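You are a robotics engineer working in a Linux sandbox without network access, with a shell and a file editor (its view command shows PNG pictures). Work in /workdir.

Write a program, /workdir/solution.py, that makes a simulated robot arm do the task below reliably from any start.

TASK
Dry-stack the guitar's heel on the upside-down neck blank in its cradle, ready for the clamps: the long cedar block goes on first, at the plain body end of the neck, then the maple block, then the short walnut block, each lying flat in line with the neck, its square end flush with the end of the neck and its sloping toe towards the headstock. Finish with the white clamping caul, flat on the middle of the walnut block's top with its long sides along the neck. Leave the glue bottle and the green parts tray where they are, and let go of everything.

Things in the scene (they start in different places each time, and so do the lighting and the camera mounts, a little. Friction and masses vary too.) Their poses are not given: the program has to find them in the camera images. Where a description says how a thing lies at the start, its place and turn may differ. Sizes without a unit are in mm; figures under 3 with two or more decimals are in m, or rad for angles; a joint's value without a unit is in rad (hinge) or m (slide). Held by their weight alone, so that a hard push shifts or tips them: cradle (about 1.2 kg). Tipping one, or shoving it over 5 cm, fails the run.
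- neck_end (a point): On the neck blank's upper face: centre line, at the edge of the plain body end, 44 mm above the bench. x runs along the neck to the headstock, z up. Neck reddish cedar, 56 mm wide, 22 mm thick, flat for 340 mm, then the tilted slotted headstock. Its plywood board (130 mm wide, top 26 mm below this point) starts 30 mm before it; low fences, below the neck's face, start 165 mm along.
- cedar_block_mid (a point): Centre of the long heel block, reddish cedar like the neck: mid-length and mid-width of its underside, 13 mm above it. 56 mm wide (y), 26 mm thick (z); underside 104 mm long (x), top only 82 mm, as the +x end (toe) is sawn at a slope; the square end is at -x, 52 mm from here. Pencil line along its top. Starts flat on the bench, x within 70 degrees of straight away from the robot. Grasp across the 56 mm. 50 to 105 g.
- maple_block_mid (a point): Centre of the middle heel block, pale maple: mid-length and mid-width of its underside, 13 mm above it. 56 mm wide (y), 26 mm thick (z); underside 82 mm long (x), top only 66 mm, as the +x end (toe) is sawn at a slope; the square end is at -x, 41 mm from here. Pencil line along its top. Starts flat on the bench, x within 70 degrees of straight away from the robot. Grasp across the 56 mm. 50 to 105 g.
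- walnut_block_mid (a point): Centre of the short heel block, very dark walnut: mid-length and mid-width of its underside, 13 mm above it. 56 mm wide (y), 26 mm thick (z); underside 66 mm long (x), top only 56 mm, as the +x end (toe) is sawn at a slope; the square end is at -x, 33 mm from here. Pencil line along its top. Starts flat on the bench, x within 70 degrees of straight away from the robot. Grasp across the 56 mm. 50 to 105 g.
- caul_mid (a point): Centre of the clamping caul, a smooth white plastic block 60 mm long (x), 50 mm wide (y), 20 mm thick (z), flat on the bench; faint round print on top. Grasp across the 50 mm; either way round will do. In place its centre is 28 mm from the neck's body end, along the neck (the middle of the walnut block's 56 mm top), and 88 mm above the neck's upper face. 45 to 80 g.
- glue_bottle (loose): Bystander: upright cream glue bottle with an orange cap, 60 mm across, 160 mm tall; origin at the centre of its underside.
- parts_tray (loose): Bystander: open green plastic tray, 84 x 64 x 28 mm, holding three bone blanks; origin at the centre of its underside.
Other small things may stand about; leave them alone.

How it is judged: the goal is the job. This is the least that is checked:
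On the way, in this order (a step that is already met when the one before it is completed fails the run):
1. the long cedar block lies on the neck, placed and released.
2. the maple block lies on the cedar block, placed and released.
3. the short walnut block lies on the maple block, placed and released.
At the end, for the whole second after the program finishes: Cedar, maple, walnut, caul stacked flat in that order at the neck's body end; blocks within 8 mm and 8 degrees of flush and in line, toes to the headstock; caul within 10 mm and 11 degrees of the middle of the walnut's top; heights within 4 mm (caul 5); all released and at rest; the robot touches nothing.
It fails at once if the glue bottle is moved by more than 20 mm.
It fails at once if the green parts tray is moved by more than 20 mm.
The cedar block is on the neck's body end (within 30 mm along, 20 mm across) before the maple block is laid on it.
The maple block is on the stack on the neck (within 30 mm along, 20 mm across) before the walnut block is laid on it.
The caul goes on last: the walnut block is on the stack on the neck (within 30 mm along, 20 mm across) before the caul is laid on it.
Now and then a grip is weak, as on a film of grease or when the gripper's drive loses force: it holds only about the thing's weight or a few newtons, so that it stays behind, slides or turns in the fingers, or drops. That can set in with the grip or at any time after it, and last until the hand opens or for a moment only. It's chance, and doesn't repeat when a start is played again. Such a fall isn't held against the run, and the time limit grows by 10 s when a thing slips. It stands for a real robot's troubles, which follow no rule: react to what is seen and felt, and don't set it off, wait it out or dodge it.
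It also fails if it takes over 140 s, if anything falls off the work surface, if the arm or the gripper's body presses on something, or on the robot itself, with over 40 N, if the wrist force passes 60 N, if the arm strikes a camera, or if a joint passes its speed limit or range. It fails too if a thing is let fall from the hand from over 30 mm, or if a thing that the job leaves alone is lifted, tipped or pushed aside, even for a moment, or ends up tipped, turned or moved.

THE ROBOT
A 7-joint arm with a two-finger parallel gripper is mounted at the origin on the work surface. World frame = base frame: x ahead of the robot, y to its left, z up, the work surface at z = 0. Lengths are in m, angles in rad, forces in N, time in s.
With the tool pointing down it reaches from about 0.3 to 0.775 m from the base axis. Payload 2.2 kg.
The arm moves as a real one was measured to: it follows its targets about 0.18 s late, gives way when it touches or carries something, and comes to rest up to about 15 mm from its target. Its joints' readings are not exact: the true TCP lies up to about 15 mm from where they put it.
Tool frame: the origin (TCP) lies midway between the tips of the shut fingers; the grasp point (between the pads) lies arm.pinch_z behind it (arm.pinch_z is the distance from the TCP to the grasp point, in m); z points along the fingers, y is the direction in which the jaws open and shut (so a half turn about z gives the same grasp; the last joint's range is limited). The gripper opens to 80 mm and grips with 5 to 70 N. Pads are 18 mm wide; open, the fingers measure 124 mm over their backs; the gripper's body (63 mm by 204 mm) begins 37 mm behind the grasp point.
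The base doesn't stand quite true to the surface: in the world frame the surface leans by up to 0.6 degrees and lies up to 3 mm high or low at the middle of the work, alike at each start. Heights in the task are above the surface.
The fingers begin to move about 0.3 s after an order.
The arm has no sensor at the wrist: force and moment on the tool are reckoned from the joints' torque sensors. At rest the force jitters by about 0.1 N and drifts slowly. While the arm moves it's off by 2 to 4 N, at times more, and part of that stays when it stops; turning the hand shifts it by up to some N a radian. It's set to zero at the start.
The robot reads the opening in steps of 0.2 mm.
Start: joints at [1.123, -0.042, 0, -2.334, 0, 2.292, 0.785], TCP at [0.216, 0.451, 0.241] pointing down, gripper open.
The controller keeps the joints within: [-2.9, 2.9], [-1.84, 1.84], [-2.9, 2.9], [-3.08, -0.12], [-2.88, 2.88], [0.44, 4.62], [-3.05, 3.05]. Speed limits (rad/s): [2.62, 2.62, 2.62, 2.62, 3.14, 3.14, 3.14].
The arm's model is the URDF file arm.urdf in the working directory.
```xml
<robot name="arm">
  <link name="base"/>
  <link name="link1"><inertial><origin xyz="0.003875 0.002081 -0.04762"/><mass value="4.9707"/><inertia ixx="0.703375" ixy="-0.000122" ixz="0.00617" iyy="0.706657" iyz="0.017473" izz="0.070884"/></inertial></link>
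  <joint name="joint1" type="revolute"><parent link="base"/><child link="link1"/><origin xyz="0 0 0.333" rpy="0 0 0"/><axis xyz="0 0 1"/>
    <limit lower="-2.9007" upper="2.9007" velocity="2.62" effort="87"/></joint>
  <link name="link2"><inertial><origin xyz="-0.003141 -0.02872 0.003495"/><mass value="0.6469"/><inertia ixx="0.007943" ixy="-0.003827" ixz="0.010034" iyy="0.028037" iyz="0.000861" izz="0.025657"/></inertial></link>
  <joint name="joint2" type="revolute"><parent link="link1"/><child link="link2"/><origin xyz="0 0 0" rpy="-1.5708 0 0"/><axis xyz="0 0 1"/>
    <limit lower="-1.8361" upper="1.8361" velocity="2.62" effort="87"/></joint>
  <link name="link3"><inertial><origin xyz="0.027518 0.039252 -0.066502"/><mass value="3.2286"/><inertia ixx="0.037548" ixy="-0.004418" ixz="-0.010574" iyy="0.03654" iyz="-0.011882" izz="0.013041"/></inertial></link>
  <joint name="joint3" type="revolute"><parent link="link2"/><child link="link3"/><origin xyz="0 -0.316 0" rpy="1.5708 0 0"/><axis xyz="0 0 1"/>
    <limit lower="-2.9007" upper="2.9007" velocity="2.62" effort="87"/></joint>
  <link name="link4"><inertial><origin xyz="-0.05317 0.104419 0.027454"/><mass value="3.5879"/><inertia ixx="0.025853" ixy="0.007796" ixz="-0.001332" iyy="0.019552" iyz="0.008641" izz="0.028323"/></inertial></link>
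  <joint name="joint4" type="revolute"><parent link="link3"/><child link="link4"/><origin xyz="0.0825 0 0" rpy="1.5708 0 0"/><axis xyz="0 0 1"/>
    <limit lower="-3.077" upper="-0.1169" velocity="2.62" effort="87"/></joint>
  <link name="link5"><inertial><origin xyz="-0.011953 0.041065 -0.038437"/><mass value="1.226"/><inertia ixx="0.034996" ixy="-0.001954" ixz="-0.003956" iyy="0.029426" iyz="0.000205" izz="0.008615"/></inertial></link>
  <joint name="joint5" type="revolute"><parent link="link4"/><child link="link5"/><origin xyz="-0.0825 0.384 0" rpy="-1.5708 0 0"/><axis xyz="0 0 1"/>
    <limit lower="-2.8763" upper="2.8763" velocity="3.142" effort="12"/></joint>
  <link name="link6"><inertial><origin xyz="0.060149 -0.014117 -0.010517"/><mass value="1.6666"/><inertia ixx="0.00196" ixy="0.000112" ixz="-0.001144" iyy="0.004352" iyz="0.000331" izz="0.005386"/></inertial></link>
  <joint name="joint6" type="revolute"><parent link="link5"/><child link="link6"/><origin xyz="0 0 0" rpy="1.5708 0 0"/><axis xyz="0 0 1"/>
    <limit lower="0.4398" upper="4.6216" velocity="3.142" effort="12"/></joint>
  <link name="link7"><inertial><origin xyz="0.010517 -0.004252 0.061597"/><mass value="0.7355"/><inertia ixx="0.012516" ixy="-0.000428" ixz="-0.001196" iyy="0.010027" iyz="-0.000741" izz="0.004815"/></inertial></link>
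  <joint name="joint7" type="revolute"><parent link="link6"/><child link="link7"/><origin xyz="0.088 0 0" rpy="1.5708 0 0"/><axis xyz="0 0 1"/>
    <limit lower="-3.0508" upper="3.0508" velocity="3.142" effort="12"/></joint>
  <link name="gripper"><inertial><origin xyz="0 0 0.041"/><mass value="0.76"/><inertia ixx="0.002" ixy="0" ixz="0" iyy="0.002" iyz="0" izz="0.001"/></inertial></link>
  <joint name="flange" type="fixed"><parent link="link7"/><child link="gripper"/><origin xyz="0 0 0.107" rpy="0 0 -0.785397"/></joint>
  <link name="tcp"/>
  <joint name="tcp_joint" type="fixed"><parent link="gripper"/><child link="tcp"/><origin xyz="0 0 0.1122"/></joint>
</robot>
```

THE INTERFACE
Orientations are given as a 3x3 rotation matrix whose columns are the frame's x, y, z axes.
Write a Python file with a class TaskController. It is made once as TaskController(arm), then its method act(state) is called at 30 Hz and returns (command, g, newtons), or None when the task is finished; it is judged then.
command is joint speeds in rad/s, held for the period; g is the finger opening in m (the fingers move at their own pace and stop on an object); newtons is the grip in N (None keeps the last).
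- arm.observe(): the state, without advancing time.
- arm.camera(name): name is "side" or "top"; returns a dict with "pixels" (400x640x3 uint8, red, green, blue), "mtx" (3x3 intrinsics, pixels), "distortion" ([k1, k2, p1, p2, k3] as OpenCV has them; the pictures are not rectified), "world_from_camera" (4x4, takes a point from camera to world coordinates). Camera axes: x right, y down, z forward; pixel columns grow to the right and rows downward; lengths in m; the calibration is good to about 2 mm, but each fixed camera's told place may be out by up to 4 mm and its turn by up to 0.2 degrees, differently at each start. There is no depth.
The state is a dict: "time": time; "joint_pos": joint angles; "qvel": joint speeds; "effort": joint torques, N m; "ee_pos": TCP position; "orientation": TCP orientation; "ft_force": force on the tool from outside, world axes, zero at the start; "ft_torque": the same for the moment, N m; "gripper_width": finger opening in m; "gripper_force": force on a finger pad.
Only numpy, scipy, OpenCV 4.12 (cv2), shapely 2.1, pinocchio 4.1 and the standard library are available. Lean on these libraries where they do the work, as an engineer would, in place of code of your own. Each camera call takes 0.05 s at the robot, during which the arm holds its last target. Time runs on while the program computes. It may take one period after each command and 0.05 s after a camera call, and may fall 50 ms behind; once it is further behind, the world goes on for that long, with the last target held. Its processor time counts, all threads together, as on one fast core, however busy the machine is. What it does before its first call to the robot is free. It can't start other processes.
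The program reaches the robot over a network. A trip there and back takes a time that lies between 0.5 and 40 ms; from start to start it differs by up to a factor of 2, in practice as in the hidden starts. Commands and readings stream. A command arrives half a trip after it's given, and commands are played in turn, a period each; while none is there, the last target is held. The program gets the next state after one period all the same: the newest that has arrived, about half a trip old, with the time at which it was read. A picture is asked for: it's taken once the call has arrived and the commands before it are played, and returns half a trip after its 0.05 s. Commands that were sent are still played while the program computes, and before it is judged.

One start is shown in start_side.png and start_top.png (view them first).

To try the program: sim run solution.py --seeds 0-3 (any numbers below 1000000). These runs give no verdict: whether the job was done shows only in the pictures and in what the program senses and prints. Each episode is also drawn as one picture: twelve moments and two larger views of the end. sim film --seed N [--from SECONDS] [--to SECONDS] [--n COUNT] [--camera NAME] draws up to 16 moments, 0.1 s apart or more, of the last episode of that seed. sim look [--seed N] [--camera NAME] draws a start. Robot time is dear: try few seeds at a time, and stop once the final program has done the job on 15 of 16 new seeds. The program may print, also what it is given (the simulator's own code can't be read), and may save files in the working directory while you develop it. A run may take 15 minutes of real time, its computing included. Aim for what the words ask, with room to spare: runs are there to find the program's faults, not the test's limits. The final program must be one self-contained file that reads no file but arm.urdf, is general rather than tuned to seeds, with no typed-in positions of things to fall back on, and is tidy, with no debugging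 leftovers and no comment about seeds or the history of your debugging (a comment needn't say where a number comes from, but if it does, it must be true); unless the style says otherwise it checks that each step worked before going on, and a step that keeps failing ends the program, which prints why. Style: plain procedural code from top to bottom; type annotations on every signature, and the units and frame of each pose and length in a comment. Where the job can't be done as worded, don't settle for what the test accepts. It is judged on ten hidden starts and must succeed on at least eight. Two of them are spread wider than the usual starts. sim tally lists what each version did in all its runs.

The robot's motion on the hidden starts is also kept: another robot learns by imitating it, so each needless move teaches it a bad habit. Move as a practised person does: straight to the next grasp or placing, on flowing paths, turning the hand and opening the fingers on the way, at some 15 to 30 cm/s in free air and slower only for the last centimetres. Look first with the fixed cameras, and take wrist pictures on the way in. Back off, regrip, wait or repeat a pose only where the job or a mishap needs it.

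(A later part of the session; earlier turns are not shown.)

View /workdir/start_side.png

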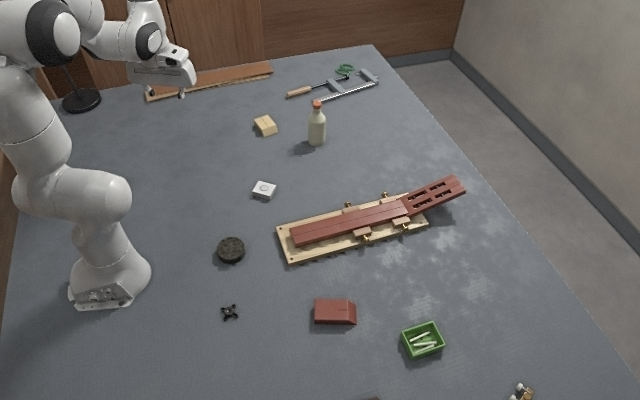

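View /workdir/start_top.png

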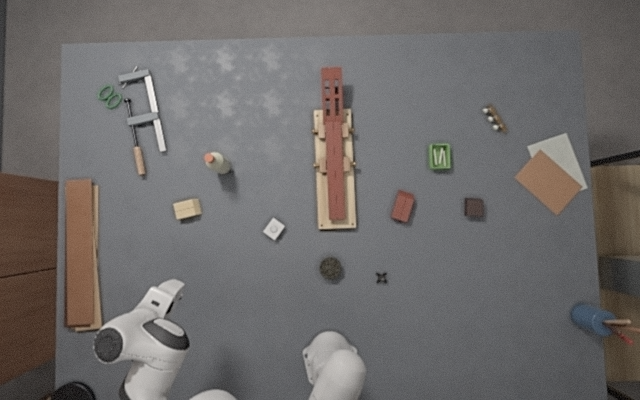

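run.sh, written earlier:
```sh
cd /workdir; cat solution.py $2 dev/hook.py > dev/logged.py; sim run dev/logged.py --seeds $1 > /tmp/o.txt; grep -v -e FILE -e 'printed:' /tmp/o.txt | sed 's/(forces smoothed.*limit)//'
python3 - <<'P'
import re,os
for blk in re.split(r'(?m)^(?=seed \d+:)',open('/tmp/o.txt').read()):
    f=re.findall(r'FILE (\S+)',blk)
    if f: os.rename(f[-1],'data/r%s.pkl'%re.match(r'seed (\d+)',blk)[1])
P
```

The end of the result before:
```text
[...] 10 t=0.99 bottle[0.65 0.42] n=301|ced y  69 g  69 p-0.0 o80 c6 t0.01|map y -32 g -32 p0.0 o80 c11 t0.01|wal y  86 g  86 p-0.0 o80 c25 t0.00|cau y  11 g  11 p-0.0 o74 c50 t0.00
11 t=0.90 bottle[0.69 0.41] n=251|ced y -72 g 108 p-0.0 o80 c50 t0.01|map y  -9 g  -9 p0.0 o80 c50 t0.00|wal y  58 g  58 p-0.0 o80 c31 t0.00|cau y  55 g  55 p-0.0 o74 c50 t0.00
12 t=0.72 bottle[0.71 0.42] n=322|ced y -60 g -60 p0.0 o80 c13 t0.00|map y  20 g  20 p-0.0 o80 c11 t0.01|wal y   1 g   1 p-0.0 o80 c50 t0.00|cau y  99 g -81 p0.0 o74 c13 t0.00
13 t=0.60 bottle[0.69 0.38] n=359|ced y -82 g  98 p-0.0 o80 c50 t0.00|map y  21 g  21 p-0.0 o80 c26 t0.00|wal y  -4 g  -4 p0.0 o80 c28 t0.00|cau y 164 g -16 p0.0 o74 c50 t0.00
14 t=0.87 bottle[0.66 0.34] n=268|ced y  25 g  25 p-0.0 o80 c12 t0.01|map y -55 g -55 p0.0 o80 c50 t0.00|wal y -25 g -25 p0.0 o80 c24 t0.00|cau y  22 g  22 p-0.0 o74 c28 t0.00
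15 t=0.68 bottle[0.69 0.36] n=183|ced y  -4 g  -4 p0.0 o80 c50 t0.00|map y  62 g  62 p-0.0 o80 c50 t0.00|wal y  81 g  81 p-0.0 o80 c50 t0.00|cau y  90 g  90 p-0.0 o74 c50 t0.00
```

```bash
cd /workdir; export OMP_NUM_THREADS=1; python3 - <<'E'
import sys;sys.path.append('dev')
from ed import *
rep("[-2.2, 8.3, 5.7, -6.0, 25.0, -8.0, 0.5]","[-1.8, 7.5, 5.2, -6.8, 21.5, -9.0, -1.0]");rep("[0.001, -0.002, 0.002]","[0.003, -0.007, 0.001]")
rep("    colour = np.hypot(red, yellow) * free\n","    colour = np.hypot(red, yellow)\n    free = cv2.erode(np.uint8(free), np.ones((5, 5))) > 0  # colours bleed by a few px\n")
fn('plan_grasp','''
def grasp_options(name: str, slope: float) -> list[tuple[float, Array, float, float]]:
    """Ways to grip a piece that slopes by so much (rad), the best first.

    Each is a cost, the hand's stance in the piece's frame, the span gripped (m) and the
    opening (m). Best is upright and square over the centre of mass. Failing that the hand
    opens less, shifts along the piece, leans, takes the caul by its ends, or comes in askew.
    """
    under, top, width, thick = PIECES[name]
    options = []
    for quarter, shift, pitch, skew, gap in grid(
            [0, 1] if name == "caul" else [0], np.r_[0, -0.12, 0.12, -0.24, 0.24] * top,
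            [0, -0.2, 0.2, -0.42, 0.42], [0, -0.15, 0.15, -0.3, 0.3], [0.012, 0.007, 0.005]):
        if skew and gap < 0.01:
            continue
        cost = (5 * quarter + 200 * abs(shift) + 10 * abs(pitch - slope / 2) + 60 * abs(skew)
                + 400 * (0.012 - gap))
        hold = np.array([(top - under) / 4 + shift * (1 - quarter), shift * quarter,
                         PAD_HEIGHT - thick / 2 + 0.006 * abs(pitch),
                         quarter * np.pi / 2 + skew, pitch, 0])
        span = under if quarter else width
        options.append((cost, hold, span, min(span + 2 * gap + 0.06 * abs(skew), FULL_OPENING)))
    return sorted(options, key=itemgetter(0))


def plan_grasp(robot: Robot, scene: Scene, name: str) -> tuple[Array, float, float]:
    """The stance, opening (m) and span (m) of the best grasp that clears the neighbours."""
    frame, balls = frame_of(scene, name), obstacles(scene, name)
    best, choice = np.inf, None
    for cost, hold, span, opening in grasp_options(name, np.arcsin(frame[2, 0])):
        if cost >= best:
            break
        grasp = frame_stance(frame @ stance_frame(hold), 0.0)
        way_in = grasp + np.outer([0, 0.03], way_out(grasp))
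        room = clearances(way_in, hand_boxes(opening), balls).min()
        cost += np.interp(room, [-0.002, 0.002, 0.006, 0.012], [60, 24, 4, 0])
        if cost >= best or room < -0.002:
            continue
        for turn in (0, np.pi):
            twin = stance_frame(hold) @ make_frame([0, 0, 0], yaw=turn)
            grasp = frame_stance(frame @ twin, middle_yaw(frame[:2, 3]))
            place = seating_stance(scene, name, twin, grasp[3])
            turning = abs(grasp[3] - robot.stance[3]) + abs(place[3] - grasp[3]) + abs(place[3]) / 2
            if cost + 0.01 * turning < best and reachable(robot, grasp) and reachable(robot, place):
                best, choice = cost + 0.01 * turning, (grasp, opening, span)
    if choice is None:
        raise JobError(f"the hand can't get at the {name} piece without hitting something")
    return choice
''')
fn('wrist_angle','''
def middle_yaw(xy: Array) -> float:
    """The hand's yaw (rad) over xy (m, world) when the last joint is in mid-range."""
    return np.pi / 4 + np.arctan2(xy[1], xy[0])
''')
rep('''    guess = np.r_[np.arctan2(stance[1], stance[0]), 0.4, 0, -2.1, 0, 2.5, wrist_angle(stance)]''','''    guess = np.r_[np.arctan2(stance[1], stance[0]), 0.4, 0, -2.1, 0, 2.5,
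                  middle_yaw(stance[:2]) - stance[3]]''')
rep("np.pi / 4 + np.arctan2(seat[1, 3], seat[0, 3])  # rad: yaw with the last joint at 0","middle_yaw(seat[:2, 3])")
rep("    return ways[np.argmin([abs(way[3] - yaw) + 9 * (abs(wrist_angle(way)) > 2.6) for way in ways])]","    turns = [abs(way[3] - yaw) + 9 * (abs(way[3] - midrange) > 2.6) for way in ways]\n    return ways[np.argmin(turns)]")
rep("robot.stance[3], 0]\n        goal[3] += wrist_angle(goal) - wrist_angle(robot.stance)","robot.stance[3], 0, 0]\n        goal[3] += middle_yaw(goal[:2]) - middle_yaw(robot.stance[:2])")
rep("from typing","from operator import itemgetter\nfrom typing")
rep("return [fits[i] for i in np.argsort([-score for score, _ in fits])]","return sorted(fits, key=itemgetter(0), reverse=True)")
rep("grasp, robot.spread = ","grasp, robot.spread, robot.span = ")
rep("    holding: str | None = None\n","    span: float = 0.0              # m: the size of the piece between the pads\n    holding: str | None = None\n")
rep("PIECES[robot.holding][2] - 0.004","robot.span - 0.004");rep("> PIECES[name][2] - 0.004","> robot.span - 0.004")
rep("    width = PIECES[name][2]\n","");rep("robot.opening = width - 0.02","robot.opening = robot.span - 0.02");rep('''"] - width) < slack''','''"] - robot.span) < slack''')
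rep("name)[3], np.pi))","name)[3], np.pi / 2))")
rep("min(0.062, robot.spread - 0.002)","robot.span + 0.006")
rep('''    hold = hold_of(robot, scene, name) * [1, 0, 1, 1, 1, 0]
    skew = wrap(hold[3], np.pi)
    left = max(robot.state["gripper_width"] - width - 0.0006''','''    hold = hold_of(robot, scene, name)
    hold[1 if robot.span == width else 0] = hold[5] = 0
    skew = wrap(hold[3], np.pi / 2)
    left = max(robot.state["gripper_width"] - robot.span - 0.0006''')
rep('''under / 2 + abs(hold[0]), width / 2, thick / 2]
    boxes = np.vstack([hand_boxes(width), load])''','''under / 2 + np.hypot(*hold[:2]), robot.span / 2, thick / 2]
    boxes = np.vstack([hand_boxes(robot.span), load])''')
E
cat > dev/drop.py <<'E'

# test only: lose one or two pieces at a random point of the carry
import random as _rn
_T0=TaskController
class TaskController(_T0):
    def act(s,st):
        if not hasattr(s,'plan'): s.plan={n:_rn.randint(0,45) for n in _rn.sample(list(PIECES),3)};s.n=0;s.k=0;print(s.plan)
        r=super().act(st);h=s.robot.holding
        s.n=s.n+1 if h else 0
        if h in s.plan and s.n>s.plan[h]: del s.plan[h];s.k=5
        if s.k and r: s.k-=1;r=(r[0],s.robot.span+.003,r[2])
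        return r
E
python3 dev/tv2.py 'range(16)' | cut -d'|' -f2-; bash dev/run.sh 10-15 dev/drop.py | grep -v -e drawn -e touch -e glance
```

```text
ced y  23 g  23 p-0.0 o80 c50 t0.01|map y -77 g -77 p0.0 o80 c50 t0.01|wal y -54 g -54 p0.0 o80 c50 t0.00|cau y  24 g  24 p-0.0 o74 c50 t0.01
ced y -17 g -17 p0.0 o80 c50 t0.00|map y  15 g  15 p-0.0 o80 c24 t0.00|wal y -35 g -35 p0.0 o80 c13 t0.01|cau y 156 g -24 p0.0 o74 c37 t0.01
ced y -50 g -50 p0.0 o80 c30 t0.01|map y -24 g -24 p0.0 o80 c50 t0.00|wal y -14 g -14 p0.0 o80 c50 t0.01|cau y  97 g -83 p0.0 o74 c50 t0.01
ced y -41 g -41 p0.0 o80 c50 t0.01|map y   3 g   3 p-0.0 o80 c50 t0.01|wal y  49 g  49 p-0.0 o80 c50 t0.01|cau y 137 g -43 p0.0 o74 c30 t0.01
ced y -41 g -41 p0.0 o80 c50 t0.01|map y -15 g -15 p0.0 o80 c50 t0.01|wal y -41 g -41 p0.0 o80 c50 t0.01|cau y 163 g  73 p-0.0 o80 c28 t0.02
ced y -47 g -47 p0.0 o80 c22 t0.01|map y -54 g -54 p0.0 o80 c50 t0.01|wal y  33 g  33 p-0.0 o80 c9 t0.01|cau y 103 g -77 p0.0 o74 c50 t0.01
ced y  -5 g  -5 p0.0 o80 c50 t0.01|map y  28 g  28 p-0.0 o80 c25 t0.00|wal y  23 g  23 p-0.0 o80 c25 t0.00|cau y 112 g -68 p0.0 o74 c50 t0.01
ced y  57 g  57 p-0.0 o80 c33 t0.00|map y -26 g -26 p0.0 o80 c50 t0.00|wal y   7 g   7 p-0.0 o80 c50 t0.00|cau y  71 g  71 p-0.0 o74 c14 t0.01
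ced y -25 g -25 p0.0 o80 c29 t0.01|map y -53 g -53 p0.0 o80 c45 t0.00|wal y -16 g -16 p0.0 o80 c29 t0.00|cau y  59 g  59 p-0.0 o74 c50 t0.01
ced y  70 g  70 p-0.0 o80 c38 t0.01|map y -55 g -55 p0.0 o80 c50 t0.00|wal y  34 g  34 p-0.0 o80 c50 t0.00|cau y  89 g  89 p-0.0 o74 c50 t0.00
ced y  69 g  69 p-0.0 o80 c50 t0.00|map y -32 g -32 p0.0 o80 c50 t0.00|wal y  85 g  85 p-0.0 o80 c27 t0.00|cau y  11 g  11 p-0.0 o74 c50 t0.00
ced y -72 g 108 p-0.0 o80 c50 t0.01|map y  -9 g  -9 p0.0 o80 c50 t0.01|wal y  58 g  58 p-0.0 o80 c31 t0.00|cau y  54 g  54 p-0.0 o74 c50 t0.01
ced y -61 g -61 p0.0 o80 c12 t0.00|map y  20 g  20 p-0.0 o80 c48 t0.01|wal y   1 g   1 p-0.0 o80 c50 t0.00|cau y  99 g -81 p0.0 o74 c12 t0.01
ced y -82 g  98 p-0.0 o80 c50 t0.01|map y  21 g  21 p-0.0 o80 c26 t0.01|wal y  -4 g  -4 p0.0 o80 c28 t0.01|cau y 164 g -16 p0.0 o74 c50 t0.01
ced y  25 g  25 p-0.0 o80 c50 t0.00|map y -54 g -54 p0.0 o80 c50 t0.00|wal y -25 g -25 p0.0 o80 c24 t0.01|cau y  22 g  22 p-0.0 o74 c28 t0.01
ced y  -4 g  -4 p0.0 o80 c50 t0.01|map y  62 g  62 p-0.0 o80 c50 t0.01|wal y  81 g  81 p-0.0 o80 c50 t0.00|cau y  90 g  90 p-0.0 o74 c50 t0.00
seed 10: ran (65.11 s, 4.83 s of it while the program computed)
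  peaks : {'wrist_N': 6.18, 'joint_speed': 0.62}
    {'caul': 25, 'walnut': 18, 'cedar': 31}
    At 6.0 s the cedar piece slipped out of the fingers.
    found cedar [ 0.491 -0.156  1.222 -0.007  0.167  0.   ] 0.021 138.0
    At 15.0 s the cedar piece slipped out of the fingers.
    found cedar [ 0.604 -0.138  0.249  0.     0.     0.   ] 0.015 167.0
    cedar top 44 44 [ 1.4 -0.  -1.6]
    cedar side 60 60 [0.1 0.4 1. ]
    maple top 42 42 [-1.  -0.2 -0.4]
    At 36.2 s the walnut piece slipped out of the fingers.
    found walnut [ 0.568 -0.233  1.128  0.     0.     0.   ] 0.016 86.0
    maple top 42 42 [-0.8 -0.3 -0.3]
    walnut top 33 33 [ 0.   0.  -4.1]
    walnut side 38 38 [-0.4 -0.1  0.9]
    At 51.9 s the caul piece slipped out of the fingers.
    found caul [ 0.518  0.314 -3.104  0.     0.     0.   ] 0.012 95.0
    walnut top 32 32 [1.4 0.5 0. ]
    walnut side 37 37 [-0.7 -0.1  0.7]
    caul side 50 50 [0.2 0.3 2.8]
    The heel is stacked.
seed 11: ran (58.78 s, 4.16 s of it while the program computed)
  peaks : {'wrist_N': 7.45, 'joint_speed': 0.66}
    {'maple': 23, 'cedar': 21, 'walnut': 38}
    At 7.1 s the cedar piece slipped out of the fingers.
    found cedar [ 0.427 -0.226 -1.063  0.     0.     0.   ] 0.016 189.0
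    cedar top 45 45 [1.4 0.8 0. ]
    cedar side 50 50 [ 0. -1.  0.]
    At 22.3 s the maple piece slipped out of the fingers.
    found maple [ 0.551  0.248 -0.278  0.     0.     0.   ] 0.017 118.0
    cedar top 44 44 [0.8 0.4 1.7]
    cedar side 52 52 [ 0.4 -1.2  0. ]
    maple top 36 36 [ 0.  0. -1.]
    maple side 60 60 [-0.2 -0.2  0. ]
    At 38.0 s the walnut piece slipped out of the fingers.
    found walnut [0.514 0.088 0.268 0.    0.    0.   ] 0.017 90.0
    maple top 30 30 [ 0.  0. -2.]
    maple side 60 60 [-0.4 -0.2  0. ]
    walnut top 29 29 [-0.5 -0.5  1.7]
    walnut side 38 38 [-0.5  0.   3.7]
    caul side 30 30 [0.1 0.3 3.7]
    The heel is stacked.
seed 12: ran (27.78 s, 2.89 s of it while the program computed)
  peaks : {'wrist_N': 5.94, 'joint_speed': 0.34}
    {'maple': 27, 'cedar': 22, 'walnut': 8}
    At 7.3 s the cedar piece slipped out of the fingers.
    found cedar [ 0.454 -0.257 -0.791  0.     0.     0.   ] 0.016 203.0
    cedar top 39 39 [0.1 1.4 1.7]
    cedar side 42 42 [ 0.1 -2.1  0. ]
    At 22.6 s the maple piece slipped out of the fingers.
    found maple [0.437 0.141 0.178 0.    0.    1.   ] 0.016 130.0
    Stopping: the maple piece has tumbled off its underside, and I can't right it.
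seed 13: ran (34.06 s, 2.73 s of it while the program computed)
  peaks : {'wrist_N': 9.12, 'joint_speed': 0.42}
    {'walnut': 33, 'cedar': 15, 'caul': 33}
    At 5.5 s the cedar piece slipped out of the fingers.
    found cedar [ 0.534  0.428 -1.327  0.     0.     0.   ] 0.016 147.0
    cedar top 35 35 [ 0.2 -1.   1.4]
    maple top 37 37 [ 1.5  0.8 -1. ]
    At 28.6 s the walnut piece slipped out of the fingers.
    found walnut [ 0.455 -0.093 -0.209  0.     0.     0.   ] 0.017 48.0
    maple top 21 21 [ 0.8  1.3 -0.6]
    maple side 52 52 [ 0.4  0.5 -1. ]
    Stopping: the hand can't get at the walnut piece without hitting something.
seed 14: ran (55.86 s, 3.53 s of it while the program computed)
  peaks : {'wrist_N': 10.52, 'joint_speed': 0.52}
    {'caul': 15, 'maple': 10, 'walnut': 40}
    cedar top 40 40 [-0.5 -0.9 -1.1]
    cedar side 53 53 [-0.3 -2.1 -1.3]
    At 13.8 s the maple piece slipped out of the fingers.
    found maple [ 0.413 -0.489 -0.968  0.     0.     0.   ] 0.014 124.0
    cedar top 39 39 [-0.2 -0.5 -0.4]
    cedar side 54 54 [-1.1 -1.9 -1. ]
    maple top 45 45 [-0.7  0.4 -2. ]
    maple side 71 71 [-1.2 -0.4 -1.4]
    At 29.7 s the walnut piece slipped out of the fingers.
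    found walnut [0.586 0.042 0.767 0.    0.    0.   ] 0.112 83.0
    walnut top 33 33 [-1.7  1.6  1.4]
    walnut side 53 53 [ 1.  -0.2  1.7]
    At 43.1 s the caul piece slipped out of the fingers.
    found caul [0.541 0.351 0.369 0.    0.    0.   ] 0.016 99.0
    walnut top 33 33 [-1.8  1.2  1. ]
    walnut side 54 54 [0.8 0.1 1.1]
    caul side 56 56 [ 0.8 -0.3  0. ]
    The heel is stacked.
seed 15: ran (50.2 s, 4.86 s of it while the program computed)
  peaks : {'wrist_N': 6.43, 'joint_speed': 0.58}
    {'walnut': 33, 'cedar': 9, 'maple': 7}
    At 5.3 s the cedar piece slipped out of the fingers.
    found cedar [ 0.452  0.204 -0.097  0.     0.     0.   ] 0.016 149.0
    At 12.7 s the cedar piece slipped out of the fingers.
    found cedar [ 0.452  0.205 -0.091  0.     0.     0.   ] 0.016 148.0
    cedar top 35 35 [ 0.2  0.5 -1.1]
    cedar side 41 41 [-1.7 -1.8  0. ]
    At 27.9 s the maple piece slipped out of the fingers.
    found maple [ 0.512 -0.473  1.094  0.     0.     0.   ] 0.015 172.0
    cedar top 34 34 [-0.3  0.7  0. ]
    cedar side 41 41 [ 0.1 -1.7 -0.4]
    maple top 45 45 [-0.4 -0.2 -1.1]
    At 44.8 s the walnut piece slipped out of the fingers.
    found walnut [ 0.582 -0.147 -0.428  0.     0.     1.   ] 0.015 86.0
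    Stopping: the walnut piece has tumbled off its underside, and I can't right it.
6 run
```

```bash
cd /workdir; cat > dev/rv.py <<'E'
from tv2 import *
ims=[]
for s in eval(sys.argv[1]):
    sh,log,ev=L(f'r{s}');e0=ev[0][3]
    for i,e in enumerate(ev):
        if not e[0].startswith('relocate'):continue
        n=e[0].split(':')[1];sc=S.Scene(**e[3]);s0=S.Scene(**e0);sc.origin={k:S.frame_of(s0,k) for k in S.PIECES}
        sc.first=[S.make_view(sc,'top',[x[3] for x in sh[:4]]),S.make_view(sc,'side',[sh[4][3]])];k=e[2]
        V=[S.make_view(sc,'top',[x[3] for x in sh[k-4:k-1]]),S.make_view(sc,'side',[sh[k-1][3]])]
        near=[x for x in ev[:i] if x[0].startswith('recover')][-1][4][:3];print(s,end=' ')
        try:S.relocate(sc,V,n,near,e[5]['joint_pos'])
        except S.JobError as x:print(x)
        for v in V:ims.append(cv2.putText(draw(sc,v,n,k=4,W=230),f'{s} {n}',(3,14),0,.5,(0,255,255)))
cv2.imwrite('pics/z.png',tile(ims,8))
E
OMP_NUM_THREADS=1 python3 dev/rv.py 'range(10,16)' >/dev/null; python3 dev/pl.py 10 12 22;  sim tally | tail -4
```

View /workdir/pics/z.png

View /workdir/pics/p.png

```text
[('plan_reach:cedar', 0.0), ('grip:cedar', 4.6), ('carry:cedar', 5.3), ('recover:cedar', 6.0), ('plan_lookout:', 6.6), ('relocate:cedar', 8.8), ('plan_reach:cedar', 8.8), ('grip:cedar', 12.5), ('carry:cedar', 13.1), ('recover:cedar', 15.0), ('plan_lookout:', 15.6), ('relocate:cedar', 17.6), ('plan_reach:cedar', 17.6), ('grip:cedar', 21.3), ('carry:cedar', 22.0), ('set_down:cedar', 23.3), ('plan_reach:maple', 24.7), ('check_seated:cedar', 27.2), ('grip:maple', 27.4), ('carry:maple', 28.0), ('set_down:maple', 29.8), ('plan_reach:walnut', 31.2), ('check_seated:maple', 34.0), ('grip:walnut', 34.1), ('carry:walnut', 34.7), ('recover:walnut', 36.2), ('plan_lookout:', 36.8), ('relocate:walnut', 38.8), ('check_seated:maple', 38.8), ('plan_reach:walnut', 38.8), ('grip:walnut', 42.5), ('carry:walnut', 43.2), ('set_down:walnut', 45.0), ('plan_reach:caul', 46.2), ('check_seated:walnut',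 49.4), ('grip:caul', 49.6), ('carry:caul', 50.2), ('recover:caul', 51.9), ('plan_lookout:', 52.5), ('relocate:caul', 54.4), ('check_seated:walnut', 54.4), ('plan_reach:caul', 54.4), ('grip:caul', 57.8), ('carry:caul', 58.4), ('set_down:caul', 60.4), ('plan_lookout:', 61.8), ('check_seated:caul', 63.5)]
[(12.5, 0.06), (17.6, 1.8), (21.4, 0.05)]
version 4, dev/logged.py: 2 runs, on seeds 0-1; peak wrist force 6 N, highest fall 2 mm, largest shift of a thing to be left alone 0 mm
version 5, dev/logged.py: 8 runs, on seeds 2-9; peak wrist force 7 N, highest fall 0 mm, largest shift of a thing to be left alone 0 mm
version 6, dev/logged.py: 6 runs, on seeds 10-15; peak wrist force 10 N, highest fall 113 mm, largest shift of a thing to be left alone 0 mm
The program as it stands hasn't run.
```

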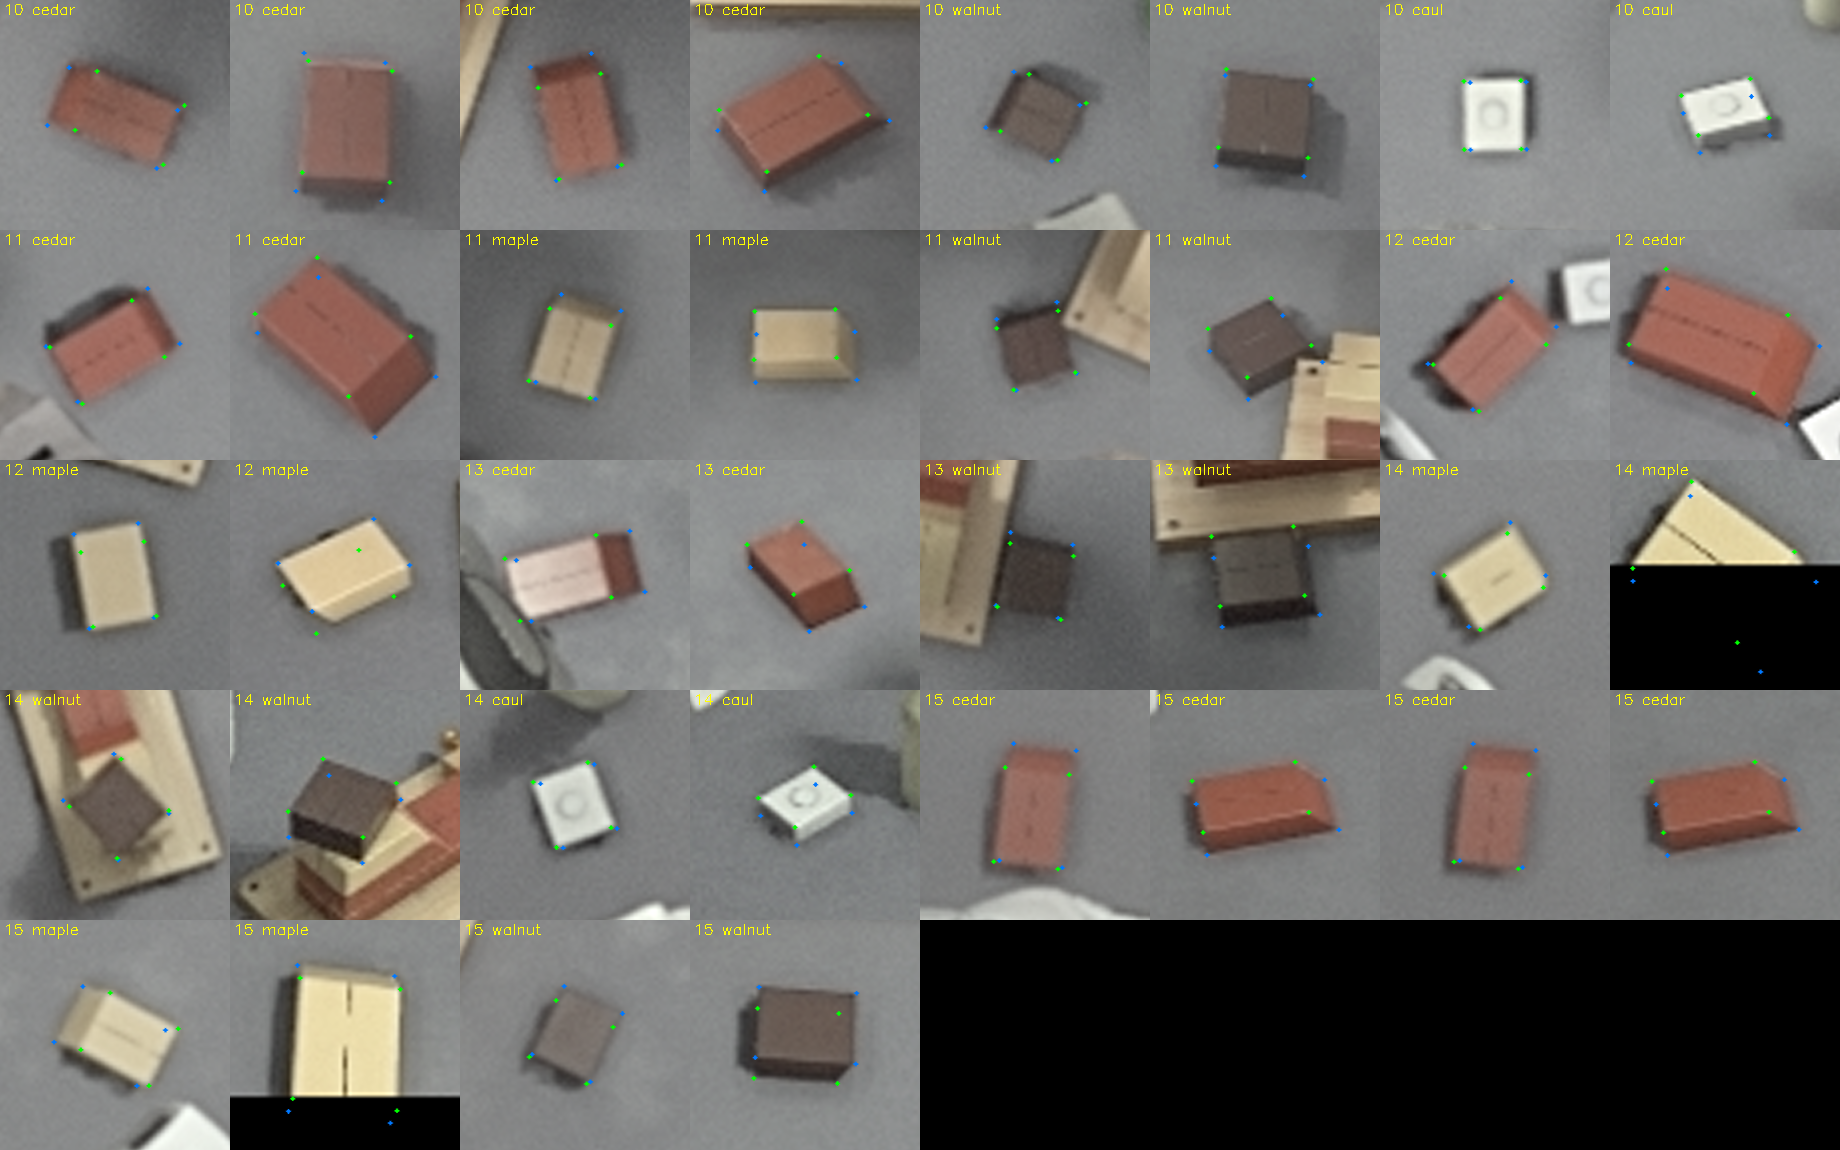

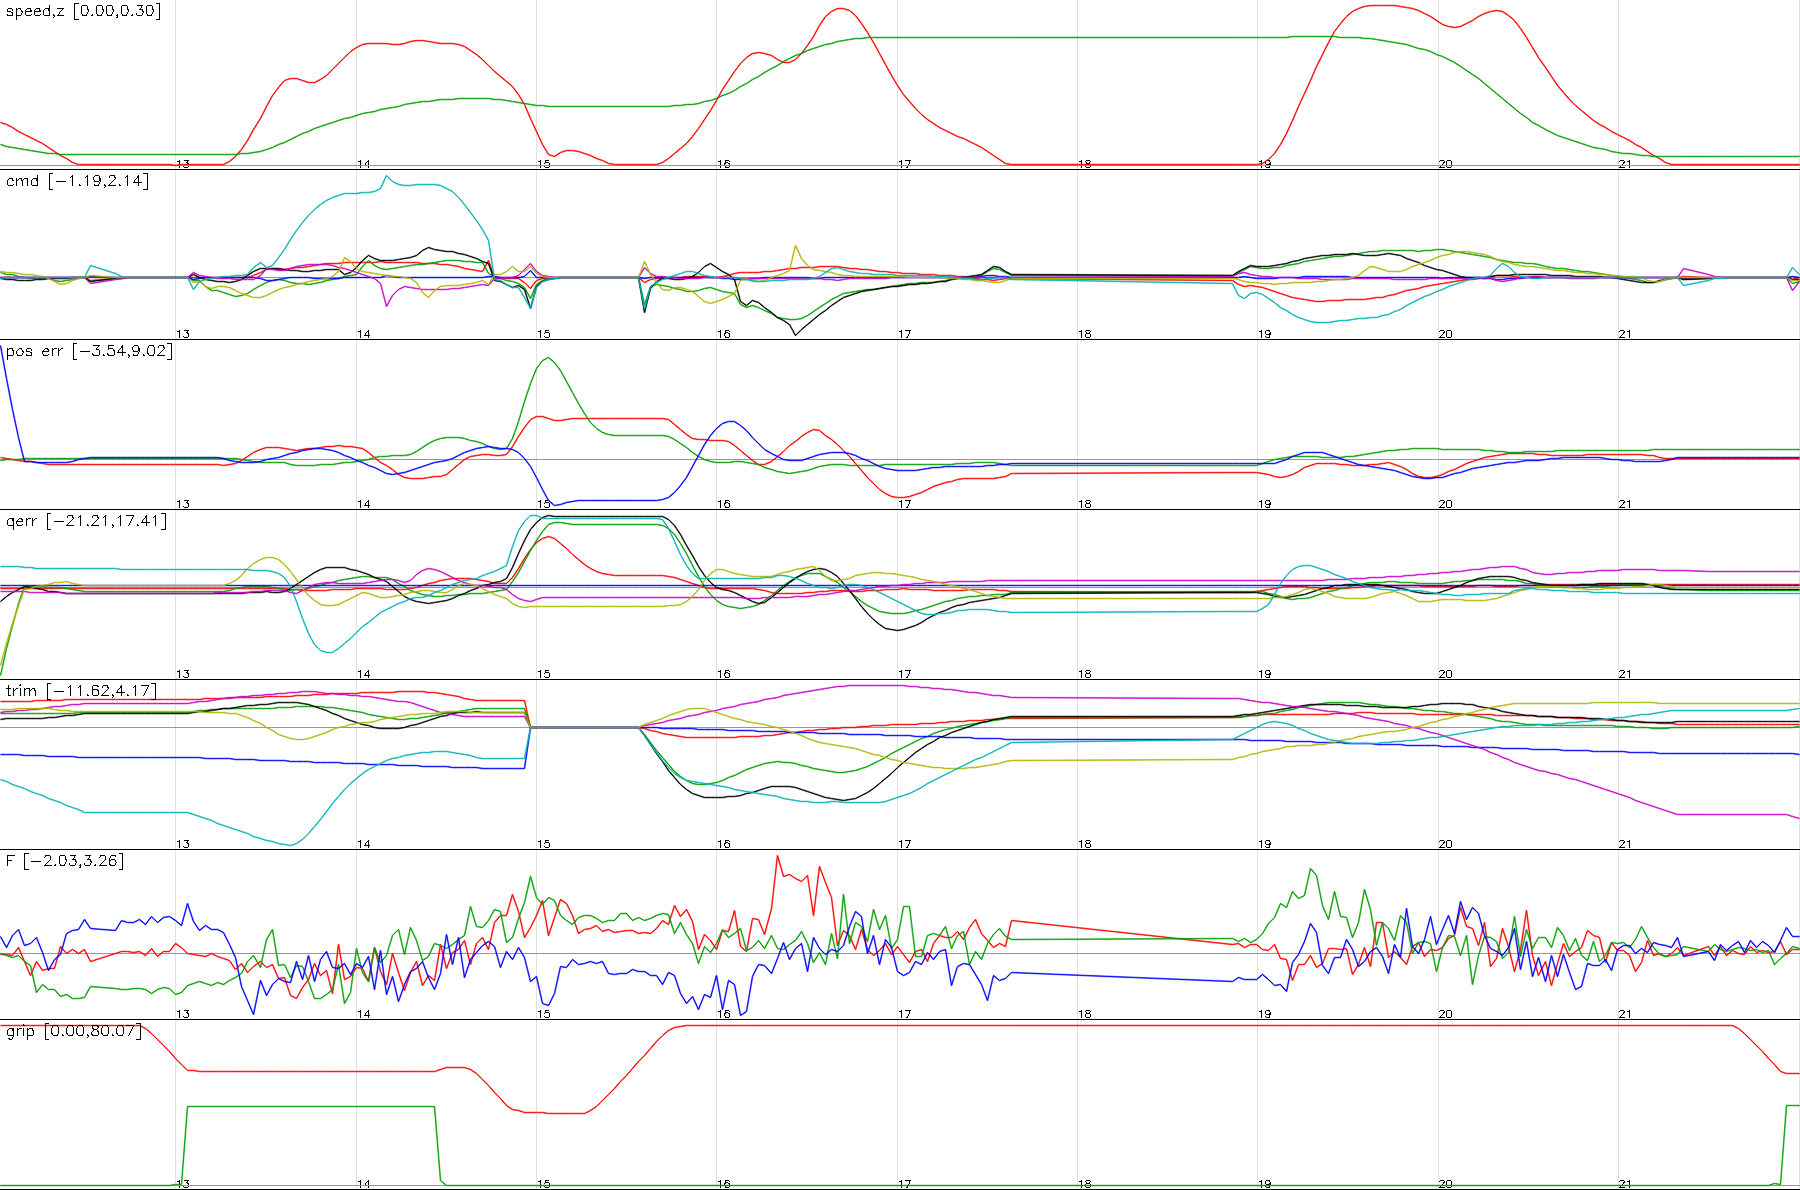

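```bash
cd /workdir; export OMP_NUM_THREADS=1; python3 - <<'E'
import sys;sys.path.append('dev')
from ed import *
fn('solve_joints','''
def solve_joints(stance: Array, pinch: float, guess: Array) -> Array:
    """True joint angles (rad) for a stance; pinch is arm.pinch_z in m.

    The spare freedom keeps joints 3 and 5 near zero: elbow up, forearm untwisted.
    """
    goal = stance_frame(stance) @ make_frame([0, 0, -pinch], roll=np.pi)
    joints, posture = guess.copy(), np.array([0, 0, 3e-4, 0, 1e-4, 0, 0])
    for _ in range(30):
        tool = tool_frame(joints)
        error = np.r_[goal[:3, 3] - tool[:3, 3], pin.log3(goal[:3, :3] @ tool[:3, :3].T)]
        slope = jacobian(joints)
        change = np.linalg.solve(slope.T @ slope + np.diag(posture + 1e-5),
                                 slope.T @ error - posture * joints)
        joints += change / max(1, np.abs(change).max() / 0.5)
        if np.abs(change).max() < 1e-6:
            break
    return joints
''')
fn('pose_frames','''
def let_down(scene: Scene, name: str, poses: Array, heights: Array) -> tuple[Array, Array]:
    """Frames of a piece let down onto the height map, and whether each bridges a step in it.

    A pose is (x, y, yaw, pitch, roll, face) in m and rad, world; face is an index into LIES.
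    """
    frames = np.tile(np.eye(4), (len(poses), 1, 1))
    frames[:, :3, :3] = (Rotation.from_euler("ZYX", poses[:, 2:5]).as_matrix()
                         @ LIES[poses[:, 5].astype(int)])
    frames[:, :2, 3] = poses[:, :2]
    skin = transform(frames, edge_points(name))
    cells = map_cells(skin)
    ground = heights[cells[..., 1], cells[..., 0]]
    needed = ground - skin[..., 2]
    frames[:, 2, 3] = needed.max(1) + bench_height(scene.mean, poses[:, :2])
    touched = np.where(needed > needed.max(1, keepdims=True) - 0.007, ground, np.nan)
    return frames, np.nanmax(touched, axis=1) > np.nanmin(touched, axis=1)
''')
rep("frames = pose_frames(scene, name, poses, heights)","frames, propped = let_down(scene, name, poses, heights)")
rep("        return score - 6 * poses[:, 3:5].any(1) - 6 * (poses[:, 5] > 0)  # level and upright first","        # Level and upright is likeliest, and a piece can only lean on something.\n        return score - np.where(propped, 6, 30) * poses[:, 3:5].any(1) - 6 * (poses[:, 5] > 0)")
rep("pose_frames(scene, name, poses[:1], heights)[0]","let_down(scene, name, poses[:1], heights)[0][0]")
rep('''    if frame[2, 2] < 0.4:
        raise JobError(f"the {name} piece has tumbled off its underside, and I can't right it")
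''','''    if abs(frame[2, 1]) > 0.85:
        raise JobError(f"the {name} piece has fallen on its side, and the hand can't right it")
''')
fn('reachable','''
def reachable(robot: Robot, stance: Array, balls: Array) -> bool:
    """Whether the arm can take the stance inside its ranges, its wrist clear of the spheres."""
    guess = np.r_[np.arctan2(stance[1], stance[0]), 0.4, 0, -2.1, 0, 2.5,
                  middle_yaw(stance[:2]) - stance[3]]
    joints = solve_joints(stance, robot.arm.pinch_z, guess)
    room = np.minimum(joints - MODEL.lowerPositionLimit, MODEL.upperPositionLimit - joints)
    links = arm_spheres(joints)
    links = links[np.linalg.norm(links[:, :3] - stance[:3], axis=1) > 0.18]
    gaps = cdist(links[:, :3], balls[:, :3]) - links[:, 3:] - balls[:, 3]
    return room.min() > 0.2 and joints[3] < -0.7 and abs(joints[4]) < 1.5 and gaps.min() > 0.005
''')
rep("from scipy.spatial.tr","from scipy.spatial.distance import cdist\nfrom scipy.spatial.tr")
fn('seating_stance','''
def toe_rise(frame: Array) -> float:
    """How far (rad) a piece's toe is tipped up: 0 flat, pi/2 on its square end, pi overturned."""
    return np.arctan2(frame[2, 0], frame[2, 2])


def overturned(scene: Scene, name: str) -> bool:
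    """Whether the piece lies upside down."""
    return abs(toe_rise(frame_of(scene, name))) > 2.0


def destinations(scene: Scene, name: str) -> list[Array]:
    """The frames that a piece may be put in next.

    That is its seat, for the caul either way round. An overturned block needs two moves,
    so it is first stood on its square end on a free part of the bench.
    """
    if not overturned(scene, name):
        return [seat_frame(scene, name) @ make_frame([0, 0, 0], yaw=turn)
                for turn in ((0, np.pi) if name == "caul" else (0,))]
    polar = grid(np.linspace(0.4, 0.55, 4), np.linspace(-0.7, 0.9, 21))  # m and rad from the base
    places = polar[:, :1] * np.c_[np.cos(polar[:, 1]), np.sin(polar[:, 1])]
    room = cdist(places, obstacles(scene, name)[:, :2]).min(1, initial=0.14)
    xy = places[np.argmax(20 * room - np.linalg.norm(places - scene.mean[SLOT[name]][:2], axis=1))]
    centre = np.r_[xy, bench_height(scene.mean, xy) + PIECES[name][0] / 2]
    return [make_frame(centre, pitch=-np.pi / 2, yaw=yaw) for yaw in np.arange(12) * np.pi / 6]


def placing_stance(robot: Robot, goals: list[Array], hold: Array, yaw: float,
                   balls: Array) -> Array | None:
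    """The reachable stance that gives a piece one of the goal frames, nearest to this yaw (rad).

    hold is the hand's frame in the piece's frame.
    """
    ways = np.array([frame_stance(goal @ hold, middle_yaw(goal[:2, 3])) for goal in goals])
    ways = ways[np.argsort(np.abs(ways[:, 3] - yaw))]
    return next((way for way in ways if reachable(robot, way, balls)), None)
''')
fn('grasp_options','''
def grasp_options(name: str, slope: float) -> Array:
    """Ways to grip a piece whose toe is tipped up by slope (rad), the best first.

    A row holds a cost, the span gripped (m), the opening (m) and the hand's stance in the
    piece's frame. Best is upright and square over the centre of mass. Failing that the hand
    opens less, shifts aside, leans, grips the ends, grips higher up, or comes in askew.
    """
    under, top, width, thick = PIECES[name]
    ideal, leans = slope / 2, np.array([0, -0.2, 0.2, -0.42, 0.42])
    if abs(slope) > 0.9:  # a quarter turn is shared between picking and placing
        ideal = 3 * np.pi / 4 if abs(slope) > 2.0 else np.sign(slope) * np.pi / 4
        leans = ideal + leans / 3
    by_ends, shift, rise, pitch, skew, gap = grid(
        [0, 1], np.r_[0, -0.12, 0.12, -0.24, 0.24] * top, np.r_[0, 0.5, 1] * (thick - 0.0115),
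        leans, [0, -0.15, 0.15, -0.3, 0.3], [0.012, 0.007, 0.005]).T
    cost = (by_ends * (5 if name == "caul" else 22) + 200 * np.abs(shift) + 1000 * rise
            + 10 * np.abs(pitch - ideal) + 60 * np.abs(skew) + 400 * (0.012 - gap))
    span = np.where(by_ends, under + (top - under) * (0.006 + rise) / thick, width)
    needed = span + 2 * gap + 0.03 * np.abs(skew)
    options = np.c_[cost, span, np.minimum(needed, FULL_OPENING),
                    np.where(by_ends, (span - under) / 2, (top - under) / 4 + shift),
                    by_ends * shift,
                    np.cos(slope) * (PAD_HEIGHT - thick / 2 + rise + 0.006 * np.abs(np.sin(pitch))),
                    by_ends * np.pi / 2 + skew, pitch, 0 * pitch]
    possible = (needed - 2 * gap < FULL_OPENING - 0.009) & ((abs(slope) < 0.9) | (options[:, 6] == 0))
    return options[possible][np.argsort(cost[possible])]
''')
fn('plan_grasp','''
def plan_grasp(robot: Robot, scene: Scene, name: str) -> Grasp:
    """The best grasp that clears the neighbours, both where the piece is and where it goes."""
    frame, goals, balls = frame_of(scene, name), destinations(scene, name), obstacles(scene, name)
    best, choice = np.inf, None
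    for cost, span, opening, *hold in grasp_options(name, toe_rise(frame)):
        if cost >= best:
            break
        pick = frame_stance(frame @ stance_frame(hold), 0.0)
        way_in = pick + np.outer([0, 0.03], way_out(pick))
        room = clearances(way_in, hand_boxes(opening), balls).min()
        cost += np.interp(room, [-0.002, 0.002, 0.006, 0.012], [60, 24, 4, 0])
        if cost >= best or room < -0.002:
            continue
        for turn in (0, np.pi):
            twin = stance_frame(hold) @ make_frame([0, 0, 0], yaw=turn)
            pick = frame_stance(frame @ twin, middle_yaw(frame[:2, 3]))
            if not reachable(robot, pick, balls):
                continue
            for goal in goals:
                place = frame_stance(goal @ twin, middle_yaw(goal[:2, 3]))
                turning = abs(pick[3] - robot.stance[3]) + abs(place[3] - pick[3]) + abs(place[3]) / 2
                if cost + 0.01 * turning < best and reachable(robot, place, balls):
                    best, choice = cost + 0.01 * turning, Grasp(pick, span, opening, goal)
    if choice is None:
        raise JobError(f"the hand can't get at the {name} piece without hitting something")
    return choice
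''')
fn('placing_stance','')
rep('''@dataclass
class Robot:''','''@dataclass
class Grasp:
    """How a piece is to be gripped, and where it is to go."""
    stance: Array
    span: float        # m: the piece's size between the pads
    opening: float     # m: the opening to come in with
    goal: Array        # the piece's frame once it is put down


@dataclass
class Robot:''')
rep('''    spread: float = FULL_OPENING   # m: the opening that there is room for here
    span: float = 0.0              # m: the size of the piece between the pads
''','''    grasp: Grasp | None = None     # the one under way
''')
rep("grasp, robot.spread, robot.span = ","robot.grasp = ")
rep("plan_path(robot.stance, grasp, hand_boxes(robot.spread), obstacles(scene))","plan_path(robot.stance, robot.grasp.stance, hand_boxes(robot.grasp.opening),\n                     obstacles(scene))")
s=open(P).read();open(P,'w').write(s.replace("robot.spread","robot.grasp.opening").replace("robot.span","robot.grasp.span"))
rep("    place = seating_stance(scene, name, stance_frame(hold), robot.stance[3])\n","""    goal = robot.grasp.goal.copy()
    if not overturned(scene, name):  # the latest calibration has shifted the seat a little
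        goal[:3, 3] = seat_frame(scene, name)[:3, 3]
    place = frame_stance(goal @ stance_frame(hold), middle_yaw(goal[:2, 3]))
""")
rep('''    assume(scene, name, np.r_[seat_frame(scene, name)[:2, 3], scene.mean[SLOT["neck"]][2]],
           make_frame([0, 0, NECK_TOP + SEATS[name][1]]))
''','''    assume_frame(scene, name, robot.grasp.goal)
''')
rep("    goal = robot.grasp.goal.copy()\n","    goal = robot.grasp.goal\n")
rep('''    spot = poses[0, :3]
    assume(scene, name, spot, np.linalg.inv(spot_frames(scene.mean, spot, np.eye(4))) @ frame)
''','''    assume_frame(scene, name, frame)
''')
rep('''def update(scene''','''def assume_frame(scene: Scene, name: str, frame: Array) -> None:
    """Forget where a piece was and take it to have this frame."""
    spot = np.r_[frame[:2, 3], np.arctan2(-frame[0, 1], frame[1, 1])]
    assume(scene, name, spot, np.linalg.inv(spot_frames(scene.mean, spot, np.eye(4))) @ frame)


def update(scene''')
rep('''    errors = []
    for view in views:
        fits = search(scene.mean, view, name, scene.rest[name],''','''    rest = make_frame([0, 0, NECK_TOP + SEATS[name][1]])
    errors = []
    for view in views:
        fits = search(scene.mean, view, name, rest,''')
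rep("refine(scene.mean, view, name, scene.rest[name],","refine(scene.mean, view, name, rest,")
rep("        errors.append(np.r_[(spot[:2] - seat[:2, 3]) @ seat[:2, :2], wrap(spot[2] - heading)])","        turn = wrap(spot[2] - heading, np.pi if name == \"caul\" else 2 * np.pi)\n        errors.append(np.r_[(spot[:2] - seat[:2, 3]) @ seat[:2, :2], turn])")
rep("        path = arch(start, goal, lift, bow)","        path = arch(start, goal, lift + 0.08 * leaning, bow)")
rep("    for lift, bow in","    leaning = np.abs([start[4:], goal[4:]]).max() > 0.6  # then the wrist hangs low\n    for lift, bow in")
rep('''            yield from set_down(robot, scene, name, place, descent)
''','''            halfway = overturned(scene, name)
            yield from set_down(robot, scene, name, place, descent)
            if halfway:
                done, at_grasp = (yield from recover(robot, scene, name)), False
                continue
''')
fn('grip','''
def grip(robot: Robot, scene: Scene, name: str) -> Steps:
    """Close the fingers, calibrating while they start, and check that they hold the piece."""
    if np.linalg.norm((hand_stance(robot, scene) - robot.stance)[:3]) > 0.007:
        raise Mishap(f"the fingers didn't get down beside the {name} piece")
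    slack = 0.003 + 0.03 * abs(wrap(hold_of(robot, scene, name)[3], np.pi / 2))  # m
    for _ in range(2):
        robot.opening = robot.grasp.span - 0.02
        began = robot.arm.observe()["time"]
        yield from step(robot, robot.stance)
        calibrate(robot, scene)
        firm, closed = 0, False
        while robot.state["time"] < began + 1.0:
            yield from step(robot, robot.stance, feedback=False)
            closed = abs(robot.state["gripper_width"] - robot.grasp.span) < slack
            firm = firm + 1 if closed and robot.state["gripper_force"] > GRIP / 2 else 0
            if firm == 2:
                robot.holding = name
                return
        if not closed:
            break
        print(f"The grip on the {name} piece is weak.")
        yield from open_fingers(robot)
    raise Mishap(f"the fingers didn't close firmly on the {name} piece")
''')
rep('''def calibrate(robot: Robot, scene: Scene) -> list[View]:
    """With the arm at rest, look at the wrist with both cameras; give back the views."""
    views = []
    readings = []
''','''def calibrate(robot: Robot, scene: Scene) -> None:
    """With the arm at rest, look at the wrist with both cameras."""
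''')
rep('''        views.append(look(robot, scene, camera))
        readings.append((before + robot.arm.observe()["joint_pos"]) / 2)
    for view, reading in zip(views, readings):
        note_wrist(scene, view, reading)
    return views
''','''        view = look(robot, scene, camera)
        note_wrist(scene, view, (before + robot.arm.observe()["joint_pos"]) / 2)
''')
E
sed -i 's/g,op=S.plan_grasp(r,sc,n)\[:2\]/G=S.plan_grasp(r,sc,n);g,op=G.stance,G.opening/' dev/tv2.py
python3 dev/tv2.py '[1,4,5,12,13]' | cut -d'|' -f2-; python3 dev/rv.py '[10,13]'
sed -i 's/_rn.randint(0,45)/_rn.randint(24,36)/;s/_rn.sample(list(PIECES),3)/list(PIECES)[:3]/' dev/drop.py
bash dev/run.sh 12-17 dev/drop.py | grep -v -e drawn -e touch -e glance
```

```text
ced y -17 g -17 p0.0 o80 c50 t0.01|map y  15 g  15 p-0.0 o80 c24 t0.01|wal y -35 g -35 p0.0 o80 c13 t0.02|cau y 156 g -24 p0.0 o74 c37 t0.01
ced y -41 g -41 p0.0 o80 c50 t0.01|map y -15 g -15 p0.0 o80 c50 t0.01|wal y -41 g -41 p0.0 o80 c50 t0.01|cau y 163 g  73 p-0.0 o80 c28 t0.03
ced y -47 g -47 p0.0 o80 c22 t0.01|map y -54 g -54 p0.0 o80 c50 t0.01|wal y  33 g  33 p-0.0 o80 c9 t0.01|cau y 103 g -77 p0.0 o74 c50 t0.01
ced y -61 g -61 p0.0 o80 c12 t0.01|map y  20 g  20 p-0.0 o80 c48 t0.01|wal y   1 g   1 p-0.0 o80 c50 t0.01|cau y  99 g -81 p0.0 o74 c12 t0.01
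ced y -82 g  98 p-0.0 o80 c50 t0.01|map y  21 g  21 p-0.0 o80 c26 t0.01|wal y  -4 g  -4 p0.0 o80 c28 t0.01|cau y 164 g -16 p0.0 o74 c50 t0.01
10 found cedar [ 0.49 -0.15  1.18  0.    0.    0.  ] 0.016 135.0
10 found cedar [ 0.6  -0.14  0.25  0.    0.    0.  ] 0.015 167.0
10 found walnut [ 0.57 -0.23  1.12  0.    0.    0.  ] 0.016 86.0
10 found caul [0.52 0.31 0.04 0.   0.   0.  ] 0.012 95.0
13 found cedar [ 0.53  0.43 -1.33  0.    0.    0.  ] 0.016 147.0
13 found walnut [ 0.46 -0.09 -0.21  0.    0.    0.  ] 0.017 48.0
seed 12: ran (8.21 s, 0.6 s of it while the program computed)
  peaks : {'wrist_N': 2.42, 'joint_speed': 0.33}
    {'cedar': 31, 'maple': 36, 'walnut': 26}
    Traceback (most recent call last):
      File "/workdir/dev/logged.py", line 1460, in act
        try:r=super().act(st)
              ~~~~~~~~~~~^^^^
      File "/workdir/dev/logged.py", line 1436, in act
        if s.k and r: s.k-=1;r=(r[0],s.robot.span+.003,r[2])
                                     ^^^^^^^^^^^^
    AttributeError: 'Robot' object has no attribute 'span'
    
seed 13: ran (6.67 s, 0.6 s of it while the program computed)
  peaks : {'wrist_N': 2.18, 'joint_speed': 0.38}
    {'cedar': 32, 'maple': 26, 'walnut': 25}
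    Traceback (most recent call last):
      File "/workdir/dev/logged.py", line 1460, in act
        try:r=super().act(st)
              ~~~~~~~~~~~^^^^
      File "/workdir/dev/logged.py", line 1436, in act
        if s.k and r: s.k-=1;r=(r[0],s.robot.span+.003,r[2])
                                     ^^^^^^^^^^^^
    AttributeError: 'Robot' object has no attribute 'span'
    
seed 14: ran (7.73 s, 0.56 s of it while the program computed)
  peaks : {'wrist_N': 2.43, 'joint_speed': 0.29}
    {'cedar': 30, 'maple': 33, 'walnut': 29}
    Traceback (most recent call last):
      File "/workdir/dev/logged.py", line 1460, in act
        try:r=super().act(st)
              ~~~~~~~~~~~^^^^
      File "/workdir/dev/logged.py", line 1436, in act
        if s.k and r: s.k-=1;r=(r[0],s.robot.span+.003,r[2])
                                     ^^^^^^^^^^^^
    AttributeError: 'Robot' object has no attribute 'span'
    
seed 15: ran (6.53 s, 0.46 s of it while the program computed)
  peaks : {'wrist_N': 2.19, 'joint_speed': 0.28}
    {'cedar': 31, 'maple': 30, 'walnut': 29}
    Traceback (most recent call last):
      File "/workdir/dev/logged.py", line 1460, in act
        try:r=super().act(st)
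              ~~~~~~~~~~~^^^^
      File "/workdir/dev/logged.py", line 1436, in act
        if s.k and r: s.k-=1;r=(r[0],s.robot.span+.003,r[2])
                                     ^^^^^^^^^^^^
    AttributeError: 'Robot' object has no attribute 'span'
    
seed 16: ran (16.6 s, 1.71 s of it while the program computed)
  peaks : {'wrist_N': 2.28, 'joint_speed': 0.46}
    {'cedar': 29, 'maple': 24, 'walnut': 28}
    At 7.0 s the cedar piece slipped out of the fingers.
    found cedar [ 0.542 -0.471  0.494  0.     0.     0.   ] 0.015 237.0
    Traceback (most recent call last):
      File "/workdir/dev/logged.py", line 1460, in act
        try:r=super().act(st)
              ~~~~~~~~~~~^^^^
      File "/workdir/dev/logged.py", line 1436, in act
        if s.k and r: s.k-=1;r=(r[0],s.robot.span+.003,r[2])
                                     ^^^^^^^^^^^^
    AttributeError: 'Robot' object has no attribute 'span'
    
seed 17: ran (7.8 s, 0.73 s of it while the program computed)
  peaks : {'wrist_N': 2.19, 'joint_speed': 0.35}
    {'cedar': 26, 'maple': 30, 'walnut': 25}
    Traceback (most recent call last):
      File "/workdir/dev/logged.py", line 1460, in act
        try:r=super().act(st)
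              ~~~~~~~~~~~^^^^
      File "/workdir/dev/logged.py", line 1436, in act
        if s.k and r: s.k-=1;r=(r[0],s.robot.span+.003,r[2])
                                     ^^^^^^^^^^^^
    AttributeError: 'Robot' object has no attribute 'span'
    
6 run
```

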